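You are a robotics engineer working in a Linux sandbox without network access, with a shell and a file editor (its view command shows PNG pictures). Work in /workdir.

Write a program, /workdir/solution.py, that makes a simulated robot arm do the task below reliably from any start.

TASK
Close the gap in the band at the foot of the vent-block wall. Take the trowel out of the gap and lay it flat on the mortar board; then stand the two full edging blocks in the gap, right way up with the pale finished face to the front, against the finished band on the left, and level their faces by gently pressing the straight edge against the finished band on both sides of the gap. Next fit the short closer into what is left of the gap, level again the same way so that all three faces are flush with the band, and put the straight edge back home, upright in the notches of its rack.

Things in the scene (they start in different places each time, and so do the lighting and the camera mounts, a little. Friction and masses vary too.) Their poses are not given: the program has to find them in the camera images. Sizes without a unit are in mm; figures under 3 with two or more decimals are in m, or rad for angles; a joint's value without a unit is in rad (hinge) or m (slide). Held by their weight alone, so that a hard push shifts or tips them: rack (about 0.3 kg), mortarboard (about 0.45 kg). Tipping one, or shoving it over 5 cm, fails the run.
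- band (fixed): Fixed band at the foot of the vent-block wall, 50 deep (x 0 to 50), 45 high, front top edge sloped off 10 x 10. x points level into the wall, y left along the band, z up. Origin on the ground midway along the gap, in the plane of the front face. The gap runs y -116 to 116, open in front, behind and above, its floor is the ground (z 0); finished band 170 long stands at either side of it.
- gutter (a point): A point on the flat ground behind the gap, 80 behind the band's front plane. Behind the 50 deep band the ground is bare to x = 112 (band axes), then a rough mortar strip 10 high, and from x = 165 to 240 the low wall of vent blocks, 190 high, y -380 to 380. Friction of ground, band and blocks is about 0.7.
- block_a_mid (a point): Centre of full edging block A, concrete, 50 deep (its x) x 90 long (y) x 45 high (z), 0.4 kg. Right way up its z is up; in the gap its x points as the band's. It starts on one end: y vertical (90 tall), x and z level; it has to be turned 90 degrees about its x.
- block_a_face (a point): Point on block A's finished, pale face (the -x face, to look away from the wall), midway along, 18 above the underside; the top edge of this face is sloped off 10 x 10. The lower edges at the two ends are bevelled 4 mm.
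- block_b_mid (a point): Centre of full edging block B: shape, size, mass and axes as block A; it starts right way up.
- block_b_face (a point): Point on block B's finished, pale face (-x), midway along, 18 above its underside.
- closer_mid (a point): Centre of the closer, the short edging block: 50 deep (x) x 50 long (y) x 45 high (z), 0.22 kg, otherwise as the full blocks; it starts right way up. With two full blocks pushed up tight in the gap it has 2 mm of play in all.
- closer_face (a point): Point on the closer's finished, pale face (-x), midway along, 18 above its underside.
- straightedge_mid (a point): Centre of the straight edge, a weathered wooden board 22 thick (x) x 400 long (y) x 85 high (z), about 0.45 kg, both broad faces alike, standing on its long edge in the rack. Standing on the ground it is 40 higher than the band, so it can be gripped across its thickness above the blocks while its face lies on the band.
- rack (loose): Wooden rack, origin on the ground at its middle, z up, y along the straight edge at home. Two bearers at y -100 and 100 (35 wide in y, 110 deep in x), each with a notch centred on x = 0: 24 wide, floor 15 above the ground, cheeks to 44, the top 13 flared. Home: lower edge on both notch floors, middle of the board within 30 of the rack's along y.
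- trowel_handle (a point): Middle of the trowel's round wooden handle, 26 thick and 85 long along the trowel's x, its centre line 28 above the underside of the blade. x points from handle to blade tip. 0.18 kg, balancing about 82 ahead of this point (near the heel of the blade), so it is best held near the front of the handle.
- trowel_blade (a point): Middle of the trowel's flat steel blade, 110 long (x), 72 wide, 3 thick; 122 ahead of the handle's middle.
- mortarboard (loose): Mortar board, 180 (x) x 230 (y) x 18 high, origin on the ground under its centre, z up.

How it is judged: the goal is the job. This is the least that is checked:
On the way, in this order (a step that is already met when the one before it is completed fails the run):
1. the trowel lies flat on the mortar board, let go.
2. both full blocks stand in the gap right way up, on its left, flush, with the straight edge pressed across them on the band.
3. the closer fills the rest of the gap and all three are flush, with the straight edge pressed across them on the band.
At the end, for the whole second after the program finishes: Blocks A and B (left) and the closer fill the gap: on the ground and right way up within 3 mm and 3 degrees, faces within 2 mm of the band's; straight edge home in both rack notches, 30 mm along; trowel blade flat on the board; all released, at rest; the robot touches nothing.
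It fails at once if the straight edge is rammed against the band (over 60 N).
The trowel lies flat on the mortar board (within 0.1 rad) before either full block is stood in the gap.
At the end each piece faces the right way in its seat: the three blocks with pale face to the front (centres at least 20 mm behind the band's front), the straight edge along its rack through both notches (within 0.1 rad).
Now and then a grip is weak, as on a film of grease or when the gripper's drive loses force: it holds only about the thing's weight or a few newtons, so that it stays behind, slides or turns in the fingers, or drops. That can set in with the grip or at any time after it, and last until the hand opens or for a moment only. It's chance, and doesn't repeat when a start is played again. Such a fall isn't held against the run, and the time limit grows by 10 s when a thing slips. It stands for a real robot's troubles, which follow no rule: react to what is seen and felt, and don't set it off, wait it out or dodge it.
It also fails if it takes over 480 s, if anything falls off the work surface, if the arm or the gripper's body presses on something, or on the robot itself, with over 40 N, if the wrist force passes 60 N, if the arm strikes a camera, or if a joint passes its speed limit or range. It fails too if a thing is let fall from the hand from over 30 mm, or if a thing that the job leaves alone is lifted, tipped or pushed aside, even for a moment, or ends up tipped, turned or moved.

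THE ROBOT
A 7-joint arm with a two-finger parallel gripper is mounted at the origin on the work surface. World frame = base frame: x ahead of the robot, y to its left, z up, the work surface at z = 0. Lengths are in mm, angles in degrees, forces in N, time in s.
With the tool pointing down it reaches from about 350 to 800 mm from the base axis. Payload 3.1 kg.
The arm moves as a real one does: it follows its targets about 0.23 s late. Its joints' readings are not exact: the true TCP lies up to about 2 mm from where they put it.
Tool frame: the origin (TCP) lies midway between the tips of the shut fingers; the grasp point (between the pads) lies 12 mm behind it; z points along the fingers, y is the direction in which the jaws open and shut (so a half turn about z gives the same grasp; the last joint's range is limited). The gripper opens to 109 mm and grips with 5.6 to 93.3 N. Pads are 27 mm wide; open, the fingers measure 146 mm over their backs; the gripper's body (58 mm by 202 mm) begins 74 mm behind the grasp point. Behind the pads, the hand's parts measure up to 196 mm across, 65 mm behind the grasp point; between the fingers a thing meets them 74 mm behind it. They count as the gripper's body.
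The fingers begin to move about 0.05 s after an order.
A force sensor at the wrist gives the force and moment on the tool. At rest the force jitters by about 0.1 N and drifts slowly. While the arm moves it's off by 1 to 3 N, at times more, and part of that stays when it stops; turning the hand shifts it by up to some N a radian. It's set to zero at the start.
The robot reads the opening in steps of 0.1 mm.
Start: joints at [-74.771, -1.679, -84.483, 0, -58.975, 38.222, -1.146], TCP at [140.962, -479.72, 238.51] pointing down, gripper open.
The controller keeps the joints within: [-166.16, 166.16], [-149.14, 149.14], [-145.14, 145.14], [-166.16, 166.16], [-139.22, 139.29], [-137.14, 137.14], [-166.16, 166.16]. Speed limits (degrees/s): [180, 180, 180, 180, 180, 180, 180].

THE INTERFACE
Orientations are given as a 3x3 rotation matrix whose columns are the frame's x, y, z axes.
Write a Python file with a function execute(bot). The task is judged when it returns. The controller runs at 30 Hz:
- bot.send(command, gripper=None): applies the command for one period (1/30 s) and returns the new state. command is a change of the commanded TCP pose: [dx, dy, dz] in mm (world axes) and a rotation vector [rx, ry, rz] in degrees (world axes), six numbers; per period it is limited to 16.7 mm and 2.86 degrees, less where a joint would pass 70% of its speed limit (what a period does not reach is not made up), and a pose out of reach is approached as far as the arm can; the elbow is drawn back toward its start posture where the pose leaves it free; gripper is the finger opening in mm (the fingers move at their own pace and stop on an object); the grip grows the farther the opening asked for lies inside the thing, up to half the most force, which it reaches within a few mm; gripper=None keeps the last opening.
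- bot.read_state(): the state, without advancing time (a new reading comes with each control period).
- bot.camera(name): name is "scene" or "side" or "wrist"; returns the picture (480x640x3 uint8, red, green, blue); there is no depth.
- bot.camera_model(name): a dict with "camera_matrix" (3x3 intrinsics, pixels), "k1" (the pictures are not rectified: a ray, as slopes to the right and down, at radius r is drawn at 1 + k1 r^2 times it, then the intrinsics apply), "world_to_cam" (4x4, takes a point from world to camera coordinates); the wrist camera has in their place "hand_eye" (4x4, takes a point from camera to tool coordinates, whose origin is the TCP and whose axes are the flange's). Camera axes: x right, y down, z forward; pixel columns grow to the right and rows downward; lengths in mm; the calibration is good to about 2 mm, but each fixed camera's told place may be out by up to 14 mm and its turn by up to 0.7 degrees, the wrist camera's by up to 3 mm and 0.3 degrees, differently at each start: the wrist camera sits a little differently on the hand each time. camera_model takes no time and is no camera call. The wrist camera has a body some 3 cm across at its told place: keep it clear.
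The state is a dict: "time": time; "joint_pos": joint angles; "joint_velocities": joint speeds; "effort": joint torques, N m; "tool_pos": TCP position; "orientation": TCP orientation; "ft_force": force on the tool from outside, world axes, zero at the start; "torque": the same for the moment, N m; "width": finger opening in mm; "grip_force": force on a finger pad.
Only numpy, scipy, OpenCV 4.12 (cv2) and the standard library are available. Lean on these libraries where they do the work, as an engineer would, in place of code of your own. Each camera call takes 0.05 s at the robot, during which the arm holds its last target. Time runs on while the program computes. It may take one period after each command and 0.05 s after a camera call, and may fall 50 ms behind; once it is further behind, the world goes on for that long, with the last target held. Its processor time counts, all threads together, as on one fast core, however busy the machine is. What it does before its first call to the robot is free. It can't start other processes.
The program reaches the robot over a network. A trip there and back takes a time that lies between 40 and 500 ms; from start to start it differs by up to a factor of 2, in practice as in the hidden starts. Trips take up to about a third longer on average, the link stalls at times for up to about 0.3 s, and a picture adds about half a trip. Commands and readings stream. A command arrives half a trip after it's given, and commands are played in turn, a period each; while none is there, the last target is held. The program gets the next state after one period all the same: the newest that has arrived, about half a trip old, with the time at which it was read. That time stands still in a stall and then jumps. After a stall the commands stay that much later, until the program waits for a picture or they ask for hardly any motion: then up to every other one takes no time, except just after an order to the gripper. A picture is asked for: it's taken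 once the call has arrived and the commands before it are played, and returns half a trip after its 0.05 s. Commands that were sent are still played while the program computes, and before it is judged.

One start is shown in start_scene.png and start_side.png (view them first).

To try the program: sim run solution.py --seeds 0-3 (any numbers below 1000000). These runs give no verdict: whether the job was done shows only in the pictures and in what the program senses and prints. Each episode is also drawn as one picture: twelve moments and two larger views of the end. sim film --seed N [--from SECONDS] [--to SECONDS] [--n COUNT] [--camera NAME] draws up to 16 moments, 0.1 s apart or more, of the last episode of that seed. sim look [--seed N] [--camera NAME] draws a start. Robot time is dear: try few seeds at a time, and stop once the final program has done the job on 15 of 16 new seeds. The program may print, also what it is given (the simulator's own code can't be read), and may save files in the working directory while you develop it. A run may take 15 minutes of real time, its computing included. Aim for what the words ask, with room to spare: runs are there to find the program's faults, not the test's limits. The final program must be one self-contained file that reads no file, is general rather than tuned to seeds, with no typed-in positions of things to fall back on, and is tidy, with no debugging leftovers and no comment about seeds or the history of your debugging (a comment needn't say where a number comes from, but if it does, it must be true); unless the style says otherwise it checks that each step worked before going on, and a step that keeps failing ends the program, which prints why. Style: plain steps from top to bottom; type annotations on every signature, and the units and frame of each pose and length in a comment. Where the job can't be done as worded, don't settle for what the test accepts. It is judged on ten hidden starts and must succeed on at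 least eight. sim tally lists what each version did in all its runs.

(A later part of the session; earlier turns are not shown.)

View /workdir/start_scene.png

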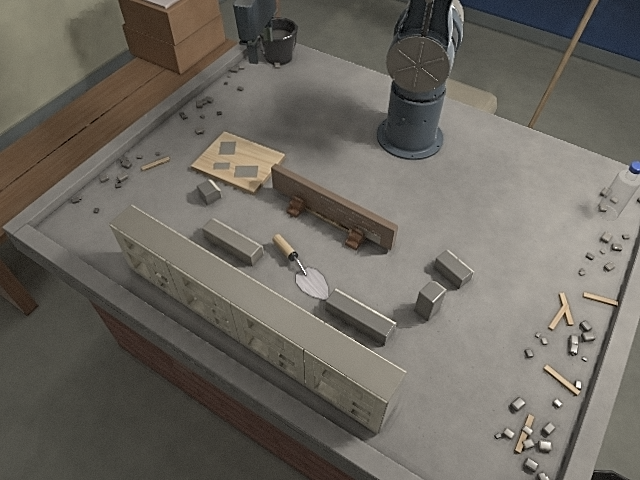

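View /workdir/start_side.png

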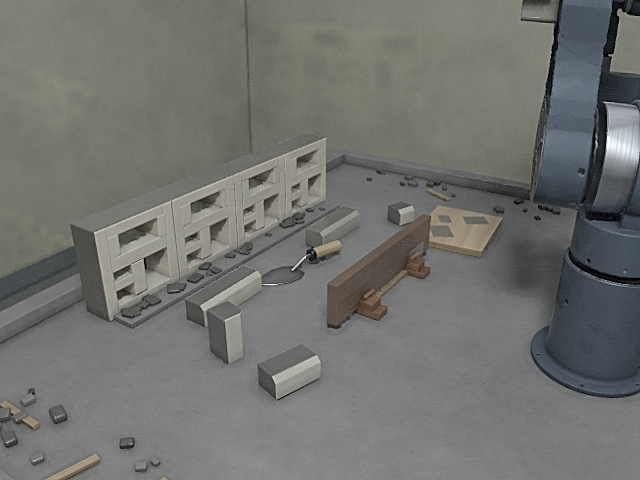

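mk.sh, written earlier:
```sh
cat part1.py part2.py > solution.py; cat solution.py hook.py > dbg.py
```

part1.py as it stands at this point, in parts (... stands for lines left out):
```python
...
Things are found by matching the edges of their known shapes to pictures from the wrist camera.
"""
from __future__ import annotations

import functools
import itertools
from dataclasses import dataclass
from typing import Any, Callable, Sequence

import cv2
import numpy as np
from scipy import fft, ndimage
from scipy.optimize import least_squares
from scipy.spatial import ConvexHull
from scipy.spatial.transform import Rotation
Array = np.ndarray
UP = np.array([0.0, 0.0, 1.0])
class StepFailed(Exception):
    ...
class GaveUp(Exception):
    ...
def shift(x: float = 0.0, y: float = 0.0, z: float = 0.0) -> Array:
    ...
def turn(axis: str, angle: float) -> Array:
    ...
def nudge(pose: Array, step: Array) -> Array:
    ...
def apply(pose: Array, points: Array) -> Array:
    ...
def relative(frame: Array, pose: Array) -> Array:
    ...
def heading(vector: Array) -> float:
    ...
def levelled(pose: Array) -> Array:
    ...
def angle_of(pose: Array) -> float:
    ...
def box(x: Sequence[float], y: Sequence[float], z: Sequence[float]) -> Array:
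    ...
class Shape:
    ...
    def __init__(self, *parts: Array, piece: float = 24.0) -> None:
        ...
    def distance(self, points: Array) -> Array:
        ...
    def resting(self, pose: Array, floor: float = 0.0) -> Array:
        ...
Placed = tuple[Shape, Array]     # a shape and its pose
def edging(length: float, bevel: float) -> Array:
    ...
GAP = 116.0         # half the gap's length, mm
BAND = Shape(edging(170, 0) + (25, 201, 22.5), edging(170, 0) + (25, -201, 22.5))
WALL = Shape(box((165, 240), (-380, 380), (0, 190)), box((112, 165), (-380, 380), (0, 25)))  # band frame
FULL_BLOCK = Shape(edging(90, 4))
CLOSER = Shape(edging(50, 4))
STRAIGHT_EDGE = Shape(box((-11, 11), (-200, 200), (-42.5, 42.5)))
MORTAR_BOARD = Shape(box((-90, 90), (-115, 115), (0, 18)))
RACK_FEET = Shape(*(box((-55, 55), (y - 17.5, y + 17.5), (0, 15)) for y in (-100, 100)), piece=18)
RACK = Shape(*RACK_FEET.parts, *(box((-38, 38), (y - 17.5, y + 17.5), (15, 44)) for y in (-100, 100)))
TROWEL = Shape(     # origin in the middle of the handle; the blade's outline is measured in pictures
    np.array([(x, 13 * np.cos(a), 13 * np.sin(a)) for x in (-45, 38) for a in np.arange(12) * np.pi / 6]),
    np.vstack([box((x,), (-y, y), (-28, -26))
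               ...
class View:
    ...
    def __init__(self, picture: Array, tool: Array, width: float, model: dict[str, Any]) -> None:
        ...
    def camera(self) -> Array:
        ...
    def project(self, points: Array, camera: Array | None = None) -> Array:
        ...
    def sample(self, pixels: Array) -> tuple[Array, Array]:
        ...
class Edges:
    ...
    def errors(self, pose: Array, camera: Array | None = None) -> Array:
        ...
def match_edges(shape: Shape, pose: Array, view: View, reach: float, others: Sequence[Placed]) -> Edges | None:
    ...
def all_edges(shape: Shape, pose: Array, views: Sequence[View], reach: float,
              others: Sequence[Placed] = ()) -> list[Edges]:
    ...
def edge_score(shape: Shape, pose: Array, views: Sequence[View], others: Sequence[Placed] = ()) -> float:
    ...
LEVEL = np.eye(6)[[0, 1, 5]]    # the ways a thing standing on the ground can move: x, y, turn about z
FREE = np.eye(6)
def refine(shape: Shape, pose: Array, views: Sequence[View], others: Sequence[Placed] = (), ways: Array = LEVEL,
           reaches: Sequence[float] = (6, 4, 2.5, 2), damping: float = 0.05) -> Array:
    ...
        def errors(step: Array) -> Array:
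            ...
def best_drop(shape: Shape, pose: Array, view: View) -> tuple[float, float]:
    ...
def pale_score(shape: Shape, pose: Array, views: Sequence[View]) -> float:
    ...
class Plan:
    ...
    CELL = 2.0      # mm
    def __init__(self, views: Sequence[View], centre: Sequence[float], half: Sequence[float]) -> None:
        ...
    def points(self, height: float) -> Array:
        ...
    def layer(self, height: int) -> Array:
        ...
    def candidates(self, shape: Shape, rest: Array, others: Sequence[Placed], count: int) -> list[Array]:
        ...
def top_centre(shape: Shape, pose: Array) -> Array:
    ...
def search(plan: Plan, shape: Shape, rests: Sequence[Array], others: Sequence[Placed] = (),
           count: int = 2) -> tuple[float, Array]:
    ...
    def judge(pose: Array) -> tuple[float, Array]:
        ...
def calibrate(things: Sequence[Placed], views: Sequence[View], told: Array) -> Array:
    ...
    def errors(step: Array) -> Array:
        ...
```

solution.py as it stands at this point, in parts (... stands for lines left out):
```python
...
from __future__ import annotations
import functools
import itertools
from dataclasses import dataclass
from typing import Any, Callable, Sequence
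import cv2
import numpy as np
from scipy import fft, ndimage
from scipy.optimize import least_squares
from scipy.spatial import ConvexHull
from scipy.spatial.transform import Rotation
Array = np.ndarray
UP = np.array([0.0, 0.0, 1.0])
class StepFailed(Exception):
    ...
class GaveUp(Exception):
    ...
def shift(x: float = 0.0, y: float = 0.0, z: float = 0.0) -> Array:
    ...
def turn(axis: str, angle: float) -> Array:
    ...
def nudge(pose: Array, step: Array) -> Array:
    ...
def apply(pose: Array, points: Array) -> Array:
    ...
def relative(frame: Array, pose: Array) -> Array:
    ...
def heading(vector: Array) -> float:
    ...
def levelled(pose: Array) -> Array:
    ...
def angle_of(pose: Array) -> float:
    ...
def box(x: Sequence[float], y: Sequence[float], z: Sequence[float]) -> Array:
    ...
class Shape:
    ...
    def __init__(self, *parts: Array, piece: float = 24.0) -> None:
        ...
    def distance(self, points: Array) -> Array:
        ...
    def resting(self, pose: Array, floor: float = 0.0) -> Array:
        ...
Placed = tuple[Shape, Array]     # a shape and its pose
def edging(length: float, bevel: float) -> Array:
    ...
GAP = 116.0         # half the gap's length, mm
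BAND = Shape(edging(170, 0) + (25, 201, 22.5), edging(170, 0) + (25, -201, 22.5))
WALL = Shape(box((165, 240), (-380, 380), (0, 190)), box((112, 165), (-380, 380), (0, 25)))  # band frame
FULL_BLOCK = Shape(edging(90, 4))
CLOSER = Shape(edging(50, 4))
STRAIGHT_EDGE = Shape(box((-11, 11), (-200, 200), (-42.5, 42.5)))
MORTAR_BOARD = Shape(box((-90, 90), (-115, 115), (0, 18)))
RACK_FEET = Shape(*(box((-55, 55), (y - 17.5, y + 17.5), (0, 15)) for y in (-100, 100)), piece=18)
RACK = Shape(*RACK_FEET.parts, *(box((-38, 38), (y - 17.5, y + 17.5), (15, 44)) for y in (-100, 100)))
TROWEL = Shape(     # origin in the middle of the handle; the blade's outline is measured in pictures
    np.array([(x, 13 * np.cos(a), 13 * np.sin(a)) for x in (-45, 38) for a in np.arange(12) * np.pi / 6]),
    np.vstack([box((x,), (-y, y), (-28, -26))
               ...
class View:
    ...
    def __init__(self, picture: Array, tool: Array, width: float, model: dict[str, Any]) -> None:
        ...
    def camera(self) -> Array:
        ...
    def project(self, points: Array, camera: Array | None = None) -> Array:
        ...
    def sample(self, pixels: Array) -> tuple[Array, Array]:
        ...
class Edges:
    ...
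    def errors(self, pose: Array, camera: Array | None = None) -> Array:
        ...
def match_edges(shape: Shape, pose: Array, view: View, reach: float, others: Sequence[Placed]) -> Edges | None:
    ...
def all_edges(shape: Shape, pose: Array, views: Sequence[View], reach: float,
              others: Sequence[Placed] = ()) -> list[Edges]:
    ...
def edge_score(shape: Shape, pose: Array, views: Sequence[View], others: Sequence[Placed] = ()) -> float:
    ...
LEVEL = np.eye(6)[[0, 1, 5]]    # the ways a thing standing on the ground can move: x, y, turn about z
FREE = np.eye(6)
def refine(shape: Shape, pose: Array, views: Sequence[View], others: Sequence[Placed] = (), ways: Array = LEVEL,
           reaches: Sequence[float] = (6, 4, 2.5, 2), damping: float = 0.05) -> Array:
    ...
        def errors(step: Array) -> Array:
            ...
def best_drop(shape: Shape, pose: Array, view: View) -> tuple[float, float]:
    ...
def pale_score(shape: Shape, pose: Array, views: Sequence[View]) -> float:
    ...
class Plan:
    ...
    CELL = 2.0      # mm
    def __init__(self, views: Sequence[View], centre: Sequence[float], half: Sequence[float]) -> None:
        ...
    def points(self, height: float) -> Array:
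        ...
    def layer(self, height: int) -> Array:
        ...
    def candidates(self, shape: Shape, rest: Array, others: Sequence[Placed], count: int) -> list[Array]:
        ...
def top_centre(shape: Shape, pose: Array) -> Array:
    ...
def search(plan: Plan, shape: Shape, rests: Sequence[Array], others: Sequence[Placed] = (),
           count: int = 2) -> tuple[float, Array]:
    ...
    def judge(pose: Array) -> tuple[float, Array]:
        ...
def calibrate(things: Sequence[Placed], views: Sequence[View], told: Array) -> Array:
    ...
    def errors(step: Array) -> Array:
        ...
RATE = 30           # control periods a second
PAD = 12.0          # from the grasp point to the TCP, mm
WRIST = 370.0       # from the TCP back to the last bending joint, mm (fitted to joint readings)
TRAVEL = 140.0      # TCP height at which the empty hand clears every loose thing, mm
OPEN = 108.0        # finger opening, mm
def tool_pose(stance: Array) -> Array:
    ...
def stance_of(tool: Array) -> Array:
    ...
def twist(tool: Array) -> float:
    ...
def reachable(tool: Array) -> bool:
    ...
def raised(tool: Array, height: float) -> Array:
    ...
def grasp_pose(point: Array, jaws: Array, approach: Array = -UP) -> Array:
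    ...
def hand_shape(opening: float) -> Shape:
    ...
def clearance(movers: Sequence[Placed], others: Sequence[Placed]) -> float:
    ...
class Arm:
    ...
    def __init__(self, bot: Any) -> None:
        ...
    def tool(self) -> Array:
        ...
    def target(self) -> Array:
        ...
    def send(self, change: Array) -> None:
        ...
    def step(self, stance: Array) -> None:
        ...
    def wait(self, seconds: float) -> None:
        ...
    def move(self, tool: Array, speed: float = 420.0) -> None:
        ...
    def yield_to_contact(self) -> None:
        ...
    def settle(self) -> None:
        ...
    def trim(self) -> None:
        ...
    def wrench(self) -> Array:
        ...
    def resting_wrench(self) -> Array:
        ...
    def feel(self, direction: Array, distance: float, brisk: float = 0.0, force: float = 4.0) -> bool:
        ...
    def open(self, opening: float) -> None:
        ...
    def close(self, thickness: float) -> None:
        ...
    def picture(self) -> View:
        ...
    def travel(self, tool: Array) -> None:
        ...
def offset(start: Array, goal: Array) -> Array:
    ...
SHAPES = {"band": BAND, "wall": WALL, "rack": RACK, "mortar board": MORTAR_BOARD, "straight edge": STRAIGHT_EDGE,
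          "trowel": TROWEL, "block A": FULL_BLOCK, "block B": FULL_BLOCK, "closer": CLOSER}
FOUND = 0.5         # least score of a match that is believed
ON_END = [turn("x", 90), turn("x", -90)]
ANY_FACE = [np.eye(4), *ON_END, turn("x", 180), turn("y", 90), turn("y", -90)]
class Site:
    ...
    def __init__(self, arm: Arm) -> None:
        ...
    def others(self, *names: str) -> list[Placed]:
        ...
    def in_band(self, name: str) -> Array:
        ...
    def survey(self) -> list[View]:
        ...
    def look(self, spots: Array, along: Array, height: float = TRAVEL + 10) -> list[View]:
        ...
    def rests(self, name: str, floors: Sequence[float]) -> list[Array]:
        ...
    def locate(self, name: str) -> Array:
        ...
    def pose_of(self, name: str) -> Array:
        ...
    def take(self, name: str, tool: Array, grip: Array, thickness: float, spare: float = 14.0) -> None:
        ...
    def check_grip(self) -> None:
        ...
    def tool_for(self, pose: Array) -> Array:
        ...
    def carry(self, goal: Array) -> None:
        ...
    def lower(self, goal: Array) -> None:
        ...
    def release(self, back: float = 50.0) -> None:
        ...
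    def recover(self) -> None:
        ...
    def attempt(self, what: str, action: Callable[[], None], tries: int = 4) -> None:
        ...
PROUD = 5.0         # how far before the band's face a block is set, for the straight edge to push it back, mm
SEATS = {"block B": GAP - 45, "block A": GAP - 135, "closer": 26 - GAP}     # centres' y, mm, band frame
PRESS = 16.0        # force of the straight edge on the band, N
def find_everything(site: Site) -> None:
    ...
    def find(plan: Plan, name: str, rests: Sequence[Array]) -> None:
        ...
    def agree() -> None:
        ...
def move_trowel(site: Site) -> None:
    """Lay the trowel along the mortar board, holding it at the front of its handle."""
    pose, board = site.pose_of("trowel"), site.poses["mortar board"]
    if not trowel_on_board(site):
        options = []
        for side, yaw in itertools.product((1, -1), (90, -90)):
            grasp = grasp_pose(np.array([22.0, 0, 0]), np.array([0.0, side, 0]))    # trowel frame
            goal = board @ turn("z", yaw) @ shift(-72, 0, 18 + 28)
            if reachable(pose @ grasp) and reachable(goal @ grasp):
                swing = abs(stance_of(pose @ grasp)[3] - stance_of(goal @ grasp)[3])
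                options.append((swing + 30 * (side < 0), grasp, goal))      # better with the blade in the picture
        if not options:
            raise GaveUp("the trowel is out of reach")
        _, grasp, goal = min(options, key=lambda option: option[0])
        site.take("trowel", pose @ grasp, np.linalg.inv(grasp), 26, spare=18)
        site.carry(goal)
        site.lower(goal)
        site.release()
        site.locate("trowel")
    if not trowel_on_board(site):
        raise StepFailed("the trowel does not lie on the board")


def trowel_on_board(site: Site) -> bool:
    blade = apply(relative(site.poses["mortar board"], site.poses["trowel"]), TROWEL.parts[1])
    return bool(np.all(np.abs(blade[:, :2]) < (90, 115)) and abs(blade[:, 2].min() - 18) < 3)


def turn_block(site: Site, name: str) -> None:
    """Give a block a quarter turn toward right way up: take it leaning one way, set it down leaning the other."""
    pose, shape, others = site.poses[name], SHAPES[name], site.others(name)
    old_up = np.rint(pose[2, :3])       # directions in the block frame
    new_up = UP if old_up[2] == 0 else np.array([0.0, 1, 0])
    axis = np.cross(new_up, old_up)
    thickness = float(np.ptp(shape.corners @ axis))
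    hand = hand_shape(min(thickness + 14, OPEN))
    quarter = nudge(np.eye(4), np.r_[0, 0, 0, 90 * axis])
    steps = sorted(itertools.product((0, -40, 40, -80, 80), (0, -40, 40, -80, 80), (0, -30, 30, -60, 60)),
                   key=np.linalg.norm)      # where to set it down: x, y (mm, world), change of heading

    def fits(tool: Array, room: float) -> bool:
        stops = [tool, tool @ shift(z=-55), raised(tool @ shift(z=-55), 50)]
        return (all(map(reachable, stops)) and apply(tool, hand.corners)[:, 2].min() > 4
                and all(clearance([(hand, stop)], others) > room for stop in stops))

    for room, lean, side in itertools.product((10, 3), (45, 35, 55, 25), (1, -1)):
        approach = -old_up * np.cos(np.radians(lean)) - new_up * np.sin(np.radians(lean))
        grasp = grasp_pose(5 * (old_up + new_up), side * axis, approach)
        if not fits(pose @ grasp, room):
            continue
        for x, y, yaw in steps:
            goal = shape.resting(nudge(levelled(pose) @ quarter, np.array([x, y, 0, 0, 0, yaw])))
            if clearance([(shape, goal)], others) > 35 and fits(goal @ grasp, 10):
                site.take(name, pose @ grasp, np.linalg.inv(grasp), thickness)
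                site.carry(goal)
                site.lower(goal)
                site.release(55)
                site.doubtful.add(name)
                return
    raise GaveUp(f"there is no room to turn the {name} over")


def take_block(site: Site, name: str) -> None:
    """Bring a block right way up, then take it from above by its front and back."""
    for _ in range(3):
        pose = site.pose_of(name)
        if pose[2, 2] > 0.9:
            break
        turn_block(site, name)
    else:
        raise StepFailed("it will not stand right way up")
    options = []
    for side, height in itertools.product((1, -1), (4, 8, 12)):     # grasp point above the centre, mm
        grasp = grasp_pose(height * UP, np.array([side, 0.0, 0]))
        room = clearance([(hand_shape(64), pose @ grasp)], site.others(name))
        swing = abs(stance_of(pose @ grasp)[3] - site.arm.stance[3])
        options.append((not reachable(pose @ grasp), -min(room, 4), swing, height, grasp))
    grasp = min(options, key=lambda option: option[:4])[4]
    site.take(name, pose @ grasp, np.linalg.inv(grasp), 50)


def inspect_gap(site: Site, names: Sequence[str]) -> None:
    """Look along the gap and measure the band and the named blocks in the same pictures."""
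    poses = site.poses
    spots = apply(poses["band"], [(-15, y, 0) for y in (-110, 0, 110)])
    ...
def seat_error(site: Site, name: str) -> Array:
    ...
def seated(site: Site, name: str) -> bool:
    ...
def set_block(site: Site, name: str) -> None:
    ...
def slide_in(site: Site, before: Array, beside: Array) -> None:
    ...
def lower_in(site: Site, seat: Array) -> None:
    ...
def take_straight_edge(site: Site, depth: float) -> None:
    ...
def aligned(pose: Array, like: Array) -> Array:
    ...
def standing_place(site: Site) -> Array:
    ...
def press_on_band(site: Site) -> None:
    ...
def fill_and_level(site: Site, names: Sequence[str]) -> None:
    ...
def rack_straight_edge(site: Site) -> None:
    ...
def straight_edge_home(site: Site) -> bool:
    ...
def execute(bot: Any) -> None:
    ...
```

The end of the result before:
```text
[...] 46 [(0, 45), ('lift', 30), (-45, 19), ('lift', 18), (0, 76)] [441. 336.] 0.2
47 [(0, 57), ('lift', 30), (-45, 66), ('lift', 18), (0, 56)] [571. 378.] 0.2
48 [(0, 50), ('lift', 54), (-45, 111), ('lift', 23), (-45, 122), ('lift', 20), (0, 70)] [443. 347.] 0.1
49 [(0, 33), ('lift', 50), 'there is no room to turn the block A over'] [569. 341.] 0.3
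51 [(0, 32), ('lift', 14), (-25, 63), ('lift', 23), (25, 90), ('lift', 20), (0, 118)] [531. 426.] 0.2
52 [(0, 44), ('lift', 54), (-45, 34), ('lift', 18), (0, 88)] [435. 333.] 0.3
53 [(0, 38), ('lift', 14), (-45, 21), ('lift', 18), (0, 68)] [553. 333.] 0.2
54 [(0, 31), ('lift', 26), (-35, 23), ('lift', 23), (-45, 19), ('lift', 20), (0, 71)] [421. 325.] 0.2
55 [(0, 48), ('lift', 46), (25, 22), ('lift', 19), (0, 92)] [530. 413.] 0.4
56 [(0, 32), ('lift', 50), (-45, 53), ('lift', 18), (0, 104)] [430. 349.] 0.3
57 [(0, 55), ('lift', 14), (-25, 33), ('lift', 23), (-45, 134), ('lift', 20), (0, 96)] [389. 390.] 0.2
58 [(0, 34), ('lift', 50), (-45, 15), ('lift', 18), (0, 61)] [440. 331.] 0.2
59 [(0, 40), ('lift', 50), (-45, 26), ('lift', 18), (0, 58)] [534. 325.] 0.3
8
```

```bash
cd /workdir; python3 - <<'E'
s=open('part2.py').read()
a=s.index("def turn_block");b=s.index("    options = []\n    for side, height")
s=s[:a]+'''def turn_block(site: Site, name: str) -> None:
    """Give a block a quarter turn toward right way up: take it leaning one way, set it down leaning the other.

    Where the hand has no room to lean, the block is only moved to a place where it has.
    """
    pose, shape, others = site.poses[name], SHAPES[name], site.others(name)
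    old_up = np.rint(levelled(pose)[2, :3])     # directions in the block frame
    new_up = UP if old_up[2] == 0 else np.array([0.0, 1, 0])
    axis = np.cross(new_up, old_up)
    thickness = float(np.ptp(shape.corners @ axis))
    hand = hand_shape(min(thickness + 14, OPEN))
    quarter = nudge(np.eye(4), np.r_[0, 0, 0, 90 * axis])
    steps = sorted(itertools.product((0, -40, 40, -80, 80), (0, -40, 40, -80, 80), (0, -30, 30, -60, 60)),
                   key=np.linalg.norm)      # where to set it down: x, y (mm, world), change of heading

    def fits(tool: Array, room: float) -> bool:
        stops = [tool, tool @ shift(z=-55), raised(tool @ shift(z=-55), 50)]
        return (all(map(reachable, stops)) and apply(tool, hand.corners)[:, 2].min() > 4
                and all(clearance([(hand, stop)], others) > room for stop in stops))

    def plans(start: Array, rotation: Array, leans: Sequence[float]) -> Iterator[tuple[Array, Array]]:
        """Grasps (block frame) with which the block can be taken at start, each with a pose to set it down in."""
        for room, lean, side in itertools.product((10, 2), np.radians(leans), (1, -1)):
            grasp = grasp_pose(5 * (old_up + new_up), side * axis, -old_up * np.cos(lean) - new_up * np.sin(lean))
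            for x, y, yaw in steps if fits(start @ grasp, room) else ():
                goal = shape.resting(nudge(levelled(start) @ rotation, np.array([x, y, 0, 0, 0, yaw])))
                if clearance([(shape, goal)], others) > 35 and fits(goal @ grasp, 10):
                    yield grasp, goal

    turns = plans(pose, quarter, (45, 35, 55, 25))
    moves = (plan for plan in plans(pose, np.eye(4), (0,)) if next(plans(plan[1], quarter, (45,)), None))
    plan = next(itertools.chain(turns, moves), None)
    if plan is None:
        raise GaveUp(f"there is no room to turn the {name} over")
    grasp, goal = plan
    site.take(name, pose @ grasp, np.linalg.inv(grasp), thickness)
    site.carry(goal)
    site.lower(goal)
    site.release(55)
    site.doubtful.add(name)


def take_block(site: Site, name: str) -> None:
    """Bring a block right way up, then take it from above by its front and back."""
    for _ in range(5):
        pose = site.pose_of(name)
        if pose[2, 2] > 0.9:
            break
        turn_block(site, name)
    else:
        raise StepFailed("it will not stand right way up")
'''+s[b:]
open('part2.py','w').write(s)
s=open('part1.py').read().replace("Callable, Sequence","Callable, Iterator, Sequence");open('part1.py','w').write(s)
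E
sh mk.sh; OMP_NUM_THREADS=1 OPENBLAS_NUM_THREADS=1 python3 t4.py | grep -E "^(2|19|25|35|36|42|43|49|[0-9]+$|.*room)\b"; time sim run dbg.py --seeds 3-6
```

```text
2 [(0, 42), ('lift', 30), (0, 84), ('lift', 10), (-45, 31), ('lift', 20), (0, 111)] [422. 332.] 0.4
19 [(0, 26), ('lift', 38), (0, 44), ('lift', 10), (-45, 63), ('lift', 20), (0, 63)] [558. 354.] 0.3
25 [(0, 43), ('lift', 30), (0, 22), ('lift', 10), (-45, 31), ('lift', 20), (0, 23)] [562. 330.] 0.3
35 [(0, 41), ('lift', 14), (0, 25), ('lift', 10), (-45, 50), ('lift', 20), (0, 50)] [529. 325.] 0.2
36 [(0, 36), ('lift', 26), (0, 61), ('lift', 10), (-45, 30), ('lift', 20), (0, 104)] [425. 337.] 0.3
42 [(0, 31), ('lift', 46), (0, 47), ('lift', 10), (-45, 38), ('lift', 23), (-45, 40), ('lift', 20), (0, 40)] [553. 305.] 0.4
43 [(0, 23), ('lift', 38), (0, 32), ('lift', 10), (-45, 23), ('lift', 18), (0, 33)] [569. 355.] 0.3
49 [(0, 33), ('lift', 50), (0, 13), ('lift', 10), (-45, 30), ('lift', 18), (0, 62)] [529. 261.] 0.5
0
seed 3: ran (341.17 s, 7.58 s of it while the program computed)
  peaks (forces smoothed over 0.04 s; joint_speed as a share of its limit): {'wrist_N': 15.84, 'joint_speed': 0.47}
  printed:
       [37.5] search STRAIGHT_EDGE 0.64 [434.23 -41.46  57.5 ] h-0.0 up[0 0 1] v0-10 cpu 1.0
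       [37.5] search MORTAR_BOARD 0.85 [ 388.54 -390.32    0.  ] h177.5 up[0 0 1] v0-10 cpu 0.8
       [37.5] search BAND 0.78 [624.72 -16.47   0.  ] h0.4 up[0 0 1] v0-10 cpu 1.3
       [37.5] search TROWEL 0.81 [572.51 -81.87  28.  ] h68.4 up[0 0 1] v0-10 cpu 0.7
       [37.5] search FULL_BLOCK 0.97 [572.7  347.29  22.5 ] h18.9 up[0 0 1] v0-10 cpu 0.4
       [37.5] search FULL_BLOCK 0.90 [417.28 346.8   45.  ] h-10.5 up[0 1 0] v0-10 cpu 1.0
       [37.5] search CLOSER 0.90 [ 532.07 -346.12   22.5 ] h-27.9 up[0 0 1] v0-10 cpu 0.4
       38 s  done: find everything
       [49.0] take trowel [581. -61.  16. 248.   0.]
       [51.6] grip trowel 0 0.96 Fz -2.2 gf 47 z 58 v12
       [55.8] grip trowel 1 0.95 Fz -2.0 gf 47 z 67 v13
       [59.1] grip trowel 1 0.99 Fz -2.1 gf 47 z 76 v14
       [64.9] feel [-0. -0. -1.] True 12.2 peak 12
       [72.2] search TROWEL 0.81 [ 384.3  -462.98   46.  ] h87.1 up[0 0 1] v15-16 cpu 0.2
       72 s  done: lay the trowel on the mortar board
       [81.3] take block B [573. 347.  14. 289.   0.]
       [83.5] grip block B 0 1.11 Fz -4.0 gf 47 z 33 v18
       [86.8] grip block B 0 0.98 Fz -3.9 gf 47 z 33 v19
       [89.8] grip block B 0 0.99 Fz -4.0 gf 47 z 33 v20
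       [93.2] feel [-0. -0. -1.] False 7.9 peak 1
       [99.3] feel [-0.01  1.    0.  ] True 5.1 peak 10
       [102.9] feel [-0. -0. -1.] True 4.1 peak 14
      104 s  done: set the block B
       [111.4] take block A [418. 350.  42. 260. -45.]
       [113.8] grip block A 5 0.93 Fz -5.4 gf 47 z 61 v22
       [118.8] grip block A -1 1.29 Fz -4.9 gf 47 z 39 v23
       [124.6] feel [-0. -0. -1.] True 14.0 peak 14
       [133.2] search FULL_BLOCK 0.90 [418.08 345.05  22.5 ] h19.5 up[0 0 1] v24-25 cpu 0.5
       [138.9] take block A [418. 345.  14. 289.   0.]
       [141.2] grip block A 1 1.11 Fz -5.2 gf 47 z 45 v27
       [144.9] grip block A 1 1.03 Fz -5.1 gf 47 z 45 v28
       [148.5] grip block A 1 1.05 Fz -5.3 gf 47 z 45 v29
       [152.5] feel [-0. -0. -1.] False 7.9 peak 1
       [158.4] feel [-0.01  1.    0.  ] True 4.7 peak 10
       [161.9] feel [-0. -0. -1.] True 4.0 peak 19
      163 s  done: set the block A
       [169.7] take straight edge [435. -41.  38. 270.   0.]
       [172.4] grip straight edge 0 1.02 Fz -5.3 gf 47 z 80 v31
       [175.1] grip straight edge 0 0.91 Fz -5.1 gf 47 z 65 v32
       [180.9] feel [-0. -0. -1.] True 12.6 peak 17
       [185.8] take straight edge [548. -18.  51. 270.   0.]
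       [189.1] grip straight edge 0 0.82 Fz -5.3 gf 47 z 55 v34
       [202.9] feel [-0. -0. -1.] True 4.2 peak 14
       [202.9] press 17.1s max 15.3 dyaw 0.53
       [212.7] gap [624.55 -16.99   0.  ] h0.4 up[0 0 1] [array([-0.05, -0.08,  0.29]), array([ 0.51, -0.11,  0.16])] 0.45
      213 s  done: set and level the full blocks
       [218.3] search CLOSER 0.99 [ 531.64 -346.22   22.5 ] h-28.6 up[0 0 1] v38-39 cpu 0.7
       [225.1] take closer [ 532. -346.   22.  241.    0.]
       [227.9] grip closer -1 1.13 Fz -2.8 gf 47 z 76 v41
       [230.9] grip closer 2 1.11 Fz -2.6 gf 47 z 76 v42
       [233.8] grip closer 1 0.94 Fz -2.3 gf 47 z 76 v43
       [247.2] feel [-0. -0. -1.] True 12.6 peak 15
       [247.2] lower_in ptp F [0.76 0.83 0.81] dy 0.0
      248 s  done: set the closer
       [254.3] take straight edge [549. -18.  52. 270.   0.]
       [257.4] grip straight edge 4 0.81 Fz -3.5 gf 33 z 55 v45
       [270.3] feel [-0. -0. -1.] True 0.3 peak 5
       [270.3] press 16.0s max 15.7 dyaw 0.52
       [280.1] gap [624.61 -17.01   0.  ] h0.4 up[0 0 1] [array([-0.07, -0.04,  0.41]), array([ 0.5 , -0.42,  0.15]), array([0.95, 0.13, 0.01])] 0.50
      280 s  done: fit the closer and level all three
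      292 s  put the straight edge home: the fingers grip with only 16 N
       [294.3] feel [-0. -0. -1.] False 3.7 peak 2
       [307.9] search STRAIGHT_EDGE 0.80 [548.72 -17.55  42.5 ] h180.0 up[0 0 1] v54-55 cpu 0.6
       [313.7] take straight edge [549. -18.  23. 270.   0.]
       [316.1] grip straight edge 0 1.09 Fz -5.2 gf 47 z 65 v57
       [319.0] grip straight edge 1 1.07 Fz -5.0 gf 47 z 80 v58
       [325.6] feel [-0. -0. -1.] False 25.8 peak 1
       [329.8] feel [-0. -0. -1.] True 12.4 peak 20
       [337.9] search STRAIGHT_EDGE 0.77 [435.82 -44.18  57.5 ] h179.6 up[0 0 1] v59-60 cpu 0.9
      338 s  done: put the straight edge home
    file 331.68 he [ 1.98 -1.13 -0.82] jmin [ -75.  -20. -129.  -32.  -67.   10. -146.] jmax [ 67.  51. -48.  54. -39.  65. 131.]
seed 4: ran (168.25 s, 6.46 s of it while the program computed)
  peaks (forces smoothed over 0.04 s; joint_speed as a share of its limit): {'wrist_N': 12.93, 'joint_speed': 0.61}
  printed:
       [37.1] search STRAIGHT_EDGE 0.76 [438.59 -24.15  57.5 ] h179.6 up[0 0 1] v0-10 cpu 1.2
       [37.1] search MORTAR_BOARD 0.85 [ 405.68 -387.63    0.  ] h1.8 up[0 0 1] v0-10 cpu 0.7
       [37.1] search BAND 0.73 [647.01  -0.18   0.  ] h-3.0 up[0 0 1] v0-10 cpu 1.4
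       [37.1] search TROWEL 0.84 [600.65 -65.43  28.  ] h65.6 up[0 0 1] v0-10 cpu 0.6
       [37.1] search FULL_BLOCK 0.85 [442.72 367.39  22.5 ] h31.6 up[0 0 1] v0-10 cpu 0.4
       [37.1] search FULL_BLOCK 0.86 [551.03 324.29  45.  ] h-21.1 up[0 1 0] v0-10 cpu 0.8
       [37.1] search CLOSER 0.92 [ 547.77 -370.11   22.5 ] h9.5 up[0 0 1] v0-10 cpu 0.4
       37 s  done: find everything
       [49.2] take trowel [610. -45.  16. 246.   0.]
       [51.6] grip trowel 0 0.99 Fz -2.3 gf 47 z 42 v12
       [55.1] grip trowel 0 0.98 Fz -2.2 gf 47 z 51 v13
       [58.7] grip trowel 1 0.95 Fz -2.0 gf 47 z 60 v14
       [64.2] feel [-0. -0. -1.] True 12.2 peak 11
       [74.1] search TROWEL 0.77 [ 406.82 -459.17   46.  ] h91.4 up[0 0 1] v15-16 cpu 0.2
       74 s  done: lay the trowel on the mortar board
       [81.7] take block B [443. 368.  14. 122.   0.]
       [84.5] grip block B 0 0.89 Fz -4.2 gf 47 z 96 v18
       [88.9] grip block B 0 0.73 Fz -3.9 gf 47 z 96 v19
       [93.4] feel [-0. -0. -1.] False 7.9 peak 1
       [99.3] feel [0.05 1.   0.  ] True 5.0 peak 9
       [102.3] feel [-0. -0. -1.] True 4.2 peak 14
      104 s  done: set the block B
       [115.5] take block A [552. 327.  42. 249. -45.]
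       [117.7] grip block A 0 0.99 Fz -4.6 gf 47 z 61 v21
       [123.6] grip block A 1 1.06 Fz -4.9 gf 47 z 39 v22
       [129.8] feel [-0. -0. -1.] True 15.0 peak 10
       [140.1] search FULL_BLOCK 0.86 [551.87 282.12  22.5 ] h8.8 up[0 0 1] v23-24 cpu 0.5
       [146.0] take block A [552. 282.  14. 279.   0.]
       [148.1] grip block A 6 0.77 Fz -4.5 gf 47 z 32 v26
       [151.1] grip block A 7 0.73 Fz -4.4 gf 47 z 32 v27
      151 s  set the block A: it moved in the fingers
       [158.7] feel [-0. -0. -1.] True 18.1 peak 17
       [165.3] search FULL_BLOCK 0.90 [529.15 120.04  22.5 ] h2.8 up[0 0 1] v28-29 cpu 0.5
    Stopped: there is no room for the hand at the block A
    file 281.38 he [ 2.24 -1.3  -3.86] jmin [ -75.  -20. -118.  -35.  -67.    4. -139.] jmax [ 52.  62. -39.  57. -38.  75. 131.]
seed 5: ran (432.7 s, 8.67 s of it while the program computed)
  peaks (forces smoothed over 0.04 s; joint_speed as a share of its limit): {'wrist_N': 15.79, 'joint_speed': 0.69}
  printed:
       [36.8] search STRAIGHT_EDGE 0.68 [422.64  -9.2   57.5 ] h178.1 up[0 0 1] v0-10 cpu 1.3
       [36.8] search MORTAR_BOARD 0.72 [ 390.27 -394.45    0.  ] h174.0 up[0 0 1] v0-10 cpu 0.7
       [36.8] search BAND 0.84 [643.44  17.14   0.  ] h-1.5 up[0 0 1] v0-10 cpu 1.4
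       [36.8] search TROWEL 0.85 [581.26 -46.5   28.  ] h60.9 up[0 0 1] v0-10 cpu 0.7
       [36.8] search FULL_BLOCK 0.98 [566.03 355.69  22.5 ] h27.0 up[0 0 1] v0-10 cpu 0.4
       [36.8] search FULL_BLOCK 0.71 [428.92 320.47  45.  ] h-24.2 up[0 1 0] v0-10 cpu 1.1
       [36.8] search CLOSER 0.88 [ 573.52 -381.06   22.5 ] h-34.1 up[0 0 1] v0-10 cpu 0.5
       37 s  done: find everything
       [49.7] take trowel [592. -27.  16. 241.   0.]
       [51.8] grip trowel -4 0.82 Fz -2.2 gf 47 z 30 v12
       [57.2] grip trowel 4 0.58 Fz -2.2 gf 47 z 48 v13
       [62.5] feel [-0. -0. -1.] True 12.3 peak 11
       [69.6] search TROWEL 0.85 [ 382.37 -462.09   46.  ] h83.5 up[0 0 1] v14-15 cpu 0.2
       70 s  done: lay the trowel on the mortar board
       [78.0] take block B [566. 356.  14. 297.   0.]
       [79.8] grip block B 0 0.91 Fz -3.6 gf 47 z 25 v17
       [83.6] grip block B 1 0.72 Fz -3.9 gf 47 z 25 v18
       [86.8] feel [-0. -0. -1.] False 7.9 peak 1
       [92.9] feel [0.03 1.   0.  ] True 5.2 peak 6
       [96.6] feel [-0. -0. -1.] True 4.1 peak 11
       98 s  done: set the block B
       [105.2] search FULL_BLOCK 0.58 [428.03 321.37  45.  ] h153.8 up[ 0 -1  0] v19-20 cpu 0.5
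       [115.8] take block A [428. 321.  39.  64.  25.]
       [117.8] grip block A -7 1.27 Fz -4.1 gf 46 z 59 v22
      118 s  set the block A: it moved in the fingers
       [125.7] feel [-0. -0. -1.] True 20.6 peak 15
       [136.9] search FULL_BLOCK 0.55 [428.18 322.32  45.  ] h-27.1 up[ 0 -1  0] v23-24 cpu 0.4
       [145.5] take block A [427. 321.  40. 243.  35.]
       [147.7] grip block A 3 0.89 Fz -4.3 gf 46 z 60 v26
       [154.3] grip block A 3 1.03 Fz -5.8 gf 46 z 41 v27
       [161.7] feel [-0. -0. -1.] True 11.8 peak 12
       [172.4] search FULL_BLOCK 0.77 [429.75 360.07  22.5 ] h93.2 up[ 0  0 -1] v28-29 cpu 0.4
       [182.1] take block A [428. 360.  18. 183.  35.]
       [184.2] grip block A 1 0.81 Fz -3.9 gf 47 z 40 v31
       [189.6] grip block A 1 0.87 Fz -5.5 gf 47 z 66 v32
       [197.7] feel [-0. -0. -1.] True 13.3 peak 13
       [209.2] search FULL_BLOCK 0.71 [433.41 360.67  45.  ] h-87.9 up[ 0 -1  0] v33-34 cpu 0.7
       [218.8] take block A [432. 361.  40. 182.  35.]
       [220.8] grip block A 2 0.99 Fz -4.0 gf 47 z 60 v36
       [226.4] grip block A 2 0.81 Fz -5.7 gf 47 z 41 v37
       [233.8] feel [-0. -0. -1.] True 12.0 peak 12
       [245.2] search FULL_BLOCK 0.96 [436.97 360.35  22.5 ] h-88.4 up[0 0 1] v38-39 cpu 0.5
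       [252.5] take block A [437. 360.  14. 182.   0.]
       [254.6] grip block A 1 1.01 Fz -4.5 gf 47 z 33 v41
       [259.5] grip block A 1 1.08 Fz -4.5 gf 47 z 32 v42
       [262.8] feel [-0. -0. -1.] False 7.9 peak 1
       [269.0] feel [0.03 1.   0.  ] True 5.7 peak 11
       [272.6] feel [-0. -0. -1.] True 4.1 peak 14
      274 s  done: set the block A
       [280.5] take straight edge [423.  -6.  38. 268.   0.]
       [282.9] grip straight edge 0 0.82 Fz -5.0 gf 47 z 80 v44
       [286.5] grip straight edge 0 0.91 Fz -4.8 gf 47 z 65 v45
       [292.5] feel [-0. -0. -1.] True 12.3 peak 19
       [297.3] take straight edge [551.  20.  52. 268.   0.]
       [301.0] grip straight edge 0 0.91 Fz -4.9 gf 47 z 55 v47
       [315.1] feel [-0. -0. -1.] True 3.6 peak 12
       [315.1] press 17.8s max 15.1 dyaw 0.43
       [324.6] gap [643.08  17.54   0.  ] h-1.4 up[0 0 1] [array([ 0.09, -0.08,  0.04]), array([-0.07,  0.3 ,  0.03])] 0.48
      325 s  done: set and level the full blocks
       [330.4] search CLOSER 0.81 [ 573.32 -379.61   22.5 ] h-34.2 up[0 0 1] v51-52 cpu 0.7
       [337.2] take closer [ 573. -380.   14.  236.    0.]
       [339.8] grip closer 0 0.88 Fz -2.8 gf 47 z 68 v54
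       [343.8] grip closer 1 1.04 Fz -2.8 gf 47 z 68 v55
       [357.2] feel [-0. -0. -1.] True 12.1 peak 16
       [357.2] lower_in ptp F [0.71 1.04 0.67] dy 0.0
      358 s  done: set the closer
       [364.3] take straight edge [552.  20.  52. 268.   0.]
       [368.0] grip straight edge 0 0.92 Fz -4.7 gf 47 z 55 v57
       [382.7] feel [-0. -0. -1.] True 4.7 peak 15
       [382.7] press 18.4s max 15.8 dyaw 0.64
       [392.4] gap [643.12  17.54   0.  ] h-1.4 up[0 0 1] [array([-0.1 , -0.07,  0.15]), array([-0.17, -0.05,  0.03]), array([-0.13, -0.23,  0.23])] 0.51
      392 s  done: fit the closer and level all three
       [404.1] take straight edge [551.  20.  22. 269.  -0.]
       [406.4] grip straight edge 0 0.97 Fz -5.0 gf 47 z 65 v64
       [410.4] grip straight edge 1 0.95 Fz -4.8 gf 47 z 81 v65
       [416.9] feel [-0. -0. -1.] False 25.8 peak 1
       [421.3] feel [-0. -0. -1.] True 13.0 peak 20
       [429.6] search STRAIGHT_EDGE 0.86 [421.28 -17.32  57.5 ] h177.6 up[0 0 1] v66-67 cpu 0.8
      430 s  done: put the straight edge home
    file 350.57 he [ 2.9   0.81 -2.25] jmin [ -75.  -22. -136.  -73.  -67.    1. -142.] jmax [ 89.  60. -33.  22. -38.  83. 131.]
seed 6: ran (406.35 s, 7.94 s of it while the program computed)
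  peaks (forces smoothed over 0.04 s; joint_speed as a share of its limit): {'wrist_N': 38.18, 'joint_speed': 0.7}
  printed:
       [39.0] search STRAIGHT_EDGE 0.77 [433.68 -33.37  57.5 ] h2.2 up[0 0 1] v0-10 cpu 1.2
       [39.0] search MORTAR_BOARD 0.94 [ 381.75 -394.7     0.  ] h179.3 up[0 0 1] v0-10 cpu 0.7
       [39.0] search BAND 0.79 [636.77 -10.09   0.  ] h-1.0 up[0 0 1] v0-10 cpu 1.5
       [39.0] search TROWEL 0.81 [608.14 -69.48  28.  ] h75.3 up[0 0 1] v0-10 cpu 0.7
       [39.0] search FULL_BLOCK 0.93 [567.96 345.78  22.5 ] h25.3 up[0 0 1] v0-10 cpu 0.4
       [39.0] search FULL_BLOCK 0.87 [440.03 312.38  45.  ] h-0.6 up[0 1 0] v0-10 cpu 0.9
       [39.0] search CLOSER 0.90 [ 537.34 -359.14   22.5 ] h-11.9 up[0 0 1] v0-10 cpu 0.3
       39 s  done: find everything
       [51.3] take trowel [614. -48.  16. 255.   0.]
       [54.2] grip trowel 0 0.91 Fz -2.0 gf 47 z 70 v12
       [58.2] grip trowel 0 0.90 Fz -2.2 gf 47 z 79 v13
       [62.1] grip trowel 0 0.96 Fz -2.2 gf 47 z 88 v14
       [68.3] feel [-0. -0. -1.] True 12.2 peak 11
       [78.7] search TROWEL 0.72 [ 380.61 -466.23   46.  ] h89.5 up[0 0 1] v15-16 cpu 0.2
       79 s  done: lay the trowel on the mortar board
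       [87.5] take block B [568. 346.  14. 115.   0.]
       89 s  set the block B: it slipped from the fingers
       [98.9] search FULL_BLOCK 0.86 [571.6  348.75  22.5 ] h24.6 up[0 0 1] v18-19 cpu 0.5
       [106.0] take block B [572. 349.  14. 115.   0.]
       [108.5] grip block B 1 0.72 Fz -4.3 gf 47 z 33 v21
       [111.6] grip block B 1 0.80 Fz -4.4 gf 47 z 33 v22
       [115.0] grip block B 2 0.74 Fz -4.3 gf 47 z 32 v23
       [118.5] feel [-0. -0. -1.] False 7.9 peak 1
       [124.9] feel [0.02 1.   0.  ] True 5.2 peak 10
       [128.6] feel [-0. -0. -1.] True 4.0 peak 15
      130 s  done: set the block B
       [137.7] search FULL_BLOCK 0.80 [441.18 313.04  45.  ] h-0.8 up[0 1 0] v24-25 cpu 0.5
       [152.3] take block A [441. 317.  42. 269. -45.]
       [154.7] grip block A 0 1.03 Fz -5.7 gf 47 z 61 v27
       [160.3] grip block A 0 0.92 Fz -4.3 gf 47 z 39 v28
       [166.7] feel [-0. -0. -1.] True 14.9 peak 10
       [177.0] search FULL_BLOCK 0.93 [441.57 311.64  22.5 ] h-1.2 up[0 0 1] v29-30 cpu 0.6
       [183.0] take block A [442. 312.  14. 269.   0.]
       [185.4] grip block A 0 1.02 Fz -5.2 gf 47 z 33 v32
       [190.2] grip block A 0 1.06 Fz -5.3 gf 47 z 32 v33
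       [193.6] feel [-0. -0. -1.] False 7.9 peak 1
       [200.1] feel [0.02 1.   0.  ] True 5.6 peak 10
       [203.3] feel [-0. -0. -1.] True 4.0 peak 19
      205 s  done: set the block A
       [211.4] take straight edge [434. -32.  38. 272.   0.]
       [214.0] grip straight edge 1 1.06 Fz -5.5 gf 47 z 80 v35
       [217.8] grip straight edge 2 0.86 Fz -5.2 gf 47 z 65 v36
       [224.0] feel [-0. -0. -1.] True 12.3 peak 15
       [229.1] take straight edge [557.  -9.  51. 269.   0.]
       [232.7] grip straight edge 0 0.75 Fz -5.1 gf 47 z 55 v38
       [245.8] feel [-0. -0. -1.] True 1.1 peak 10
       [245.8] press 16.6s max 15.6 dyaw 0.51
       [256.0] gap [636.46 -10.2    0.  ] h-1.0 up[0 0 1] [array([-0.05, -0.13,  0.12]), array([0.22, 0.73, 0.2 ])] 0.42
      256 s  done: set and level the full blocks
       [262.3] search CLOSER 0.80 [ 537.46 -359.04   22.5 ] h-12.5 up[0 0 1] v42-43 cpu 0.6
       [269.4] take closer [ 537. -359.   14.  258.    0.]
       [272.4] grip closer -1 1.09 Fz -3.0 gf 47 z 68 v45
       [275.7] grip closer 3 0.89 Fz -2.7 gf 47 z 68 v46
       [279.0] grip closer 3 1.10 Fz -2.7 gf 47 z 68 v47
       [292.6] feel [-0. -0. -1.] True 12.2 peak 15
       [292.6] lower_in ptp F [0.87 0.66 0.86] dy 0.0
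      294 s  done: set the closer
       [299.9] take straight edge [557.  -9.  53. 269.   0.]
       [303.4] grip straight edge 0 0.80 Fz -5.3 gf 47 z 55 v49
       [317.6] feel [-0. -0. -1.] True 3.3 peak 14
       [317.6] press 17.6s max 17.6 dyaw 0.84
       [328.1] gap [636.59 -10.23   0.  ] h-1.0 up[0 0 1] [array([-0.2 , -0.12,  0.29]), array([0.12, 0.55, 0.09]), array([ 0.14, -0.28,  0.08])] 0.43
      328 s  done: fit the closer and level all three
       [340.8] take straight edge [556.  -9.  24. 269.  -0.]
       [343.6] grip straight edge 16 0.97 Fz -5.4 gf 47 z 65 v56
      344 s  put the straight edge home: it moved in the fingers
       [355.3] feel [-0. -0. -1.] True 41.7 peak 20
       [369.9] search STRAIGHT_EDGE 0.71 [556.97  -9.13  42.5 ] h-1.4 up[0 0 1] v59-60 cpu 0.7
       [376.5] take straight edge [557.  -9.  23. 269.   0.]
       [379.1] grip straight edge 6 0.86 Fz -5.1 gf 47 z 65 v62
       [383.1] grip straight edge 1 0.99 Fz -5.0 gf 47 z 80 v63
       [389.7] feel [-0. -0. -1.] False 25.8 peak 1
       [394.3] feel [-0. -0. -1.] True 12.2 peak 21
       [402.9] search STRAIGHT_EDGE 0.75 [434.54 -42.87  57.5 ] h-178.2 up[0 0 1] v64-65 cpu 0.9
      403 s  done: put the straight edge home
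    file 308.85 he [ 0.6  -0.18 -0.52] jmin [ -75.  -38. -128.  -28.  -67.    1. -139.] jmax [ 56.  60. -40.  49. -39.  80. 131.]
seed 3 drawn, picture: /workdir/pics/film_23_3.png
seed 4 drawn, picture: /workdir/pics/film_23_4.png
seed 5 drawn, picture: /workdir/pics/film_23_5.png
seed 6 drawn, picture: /workdir/pics/film_23_6.png
4 run

real	8m59.247s
user	0m0.038s
sys	0m0.024s
```

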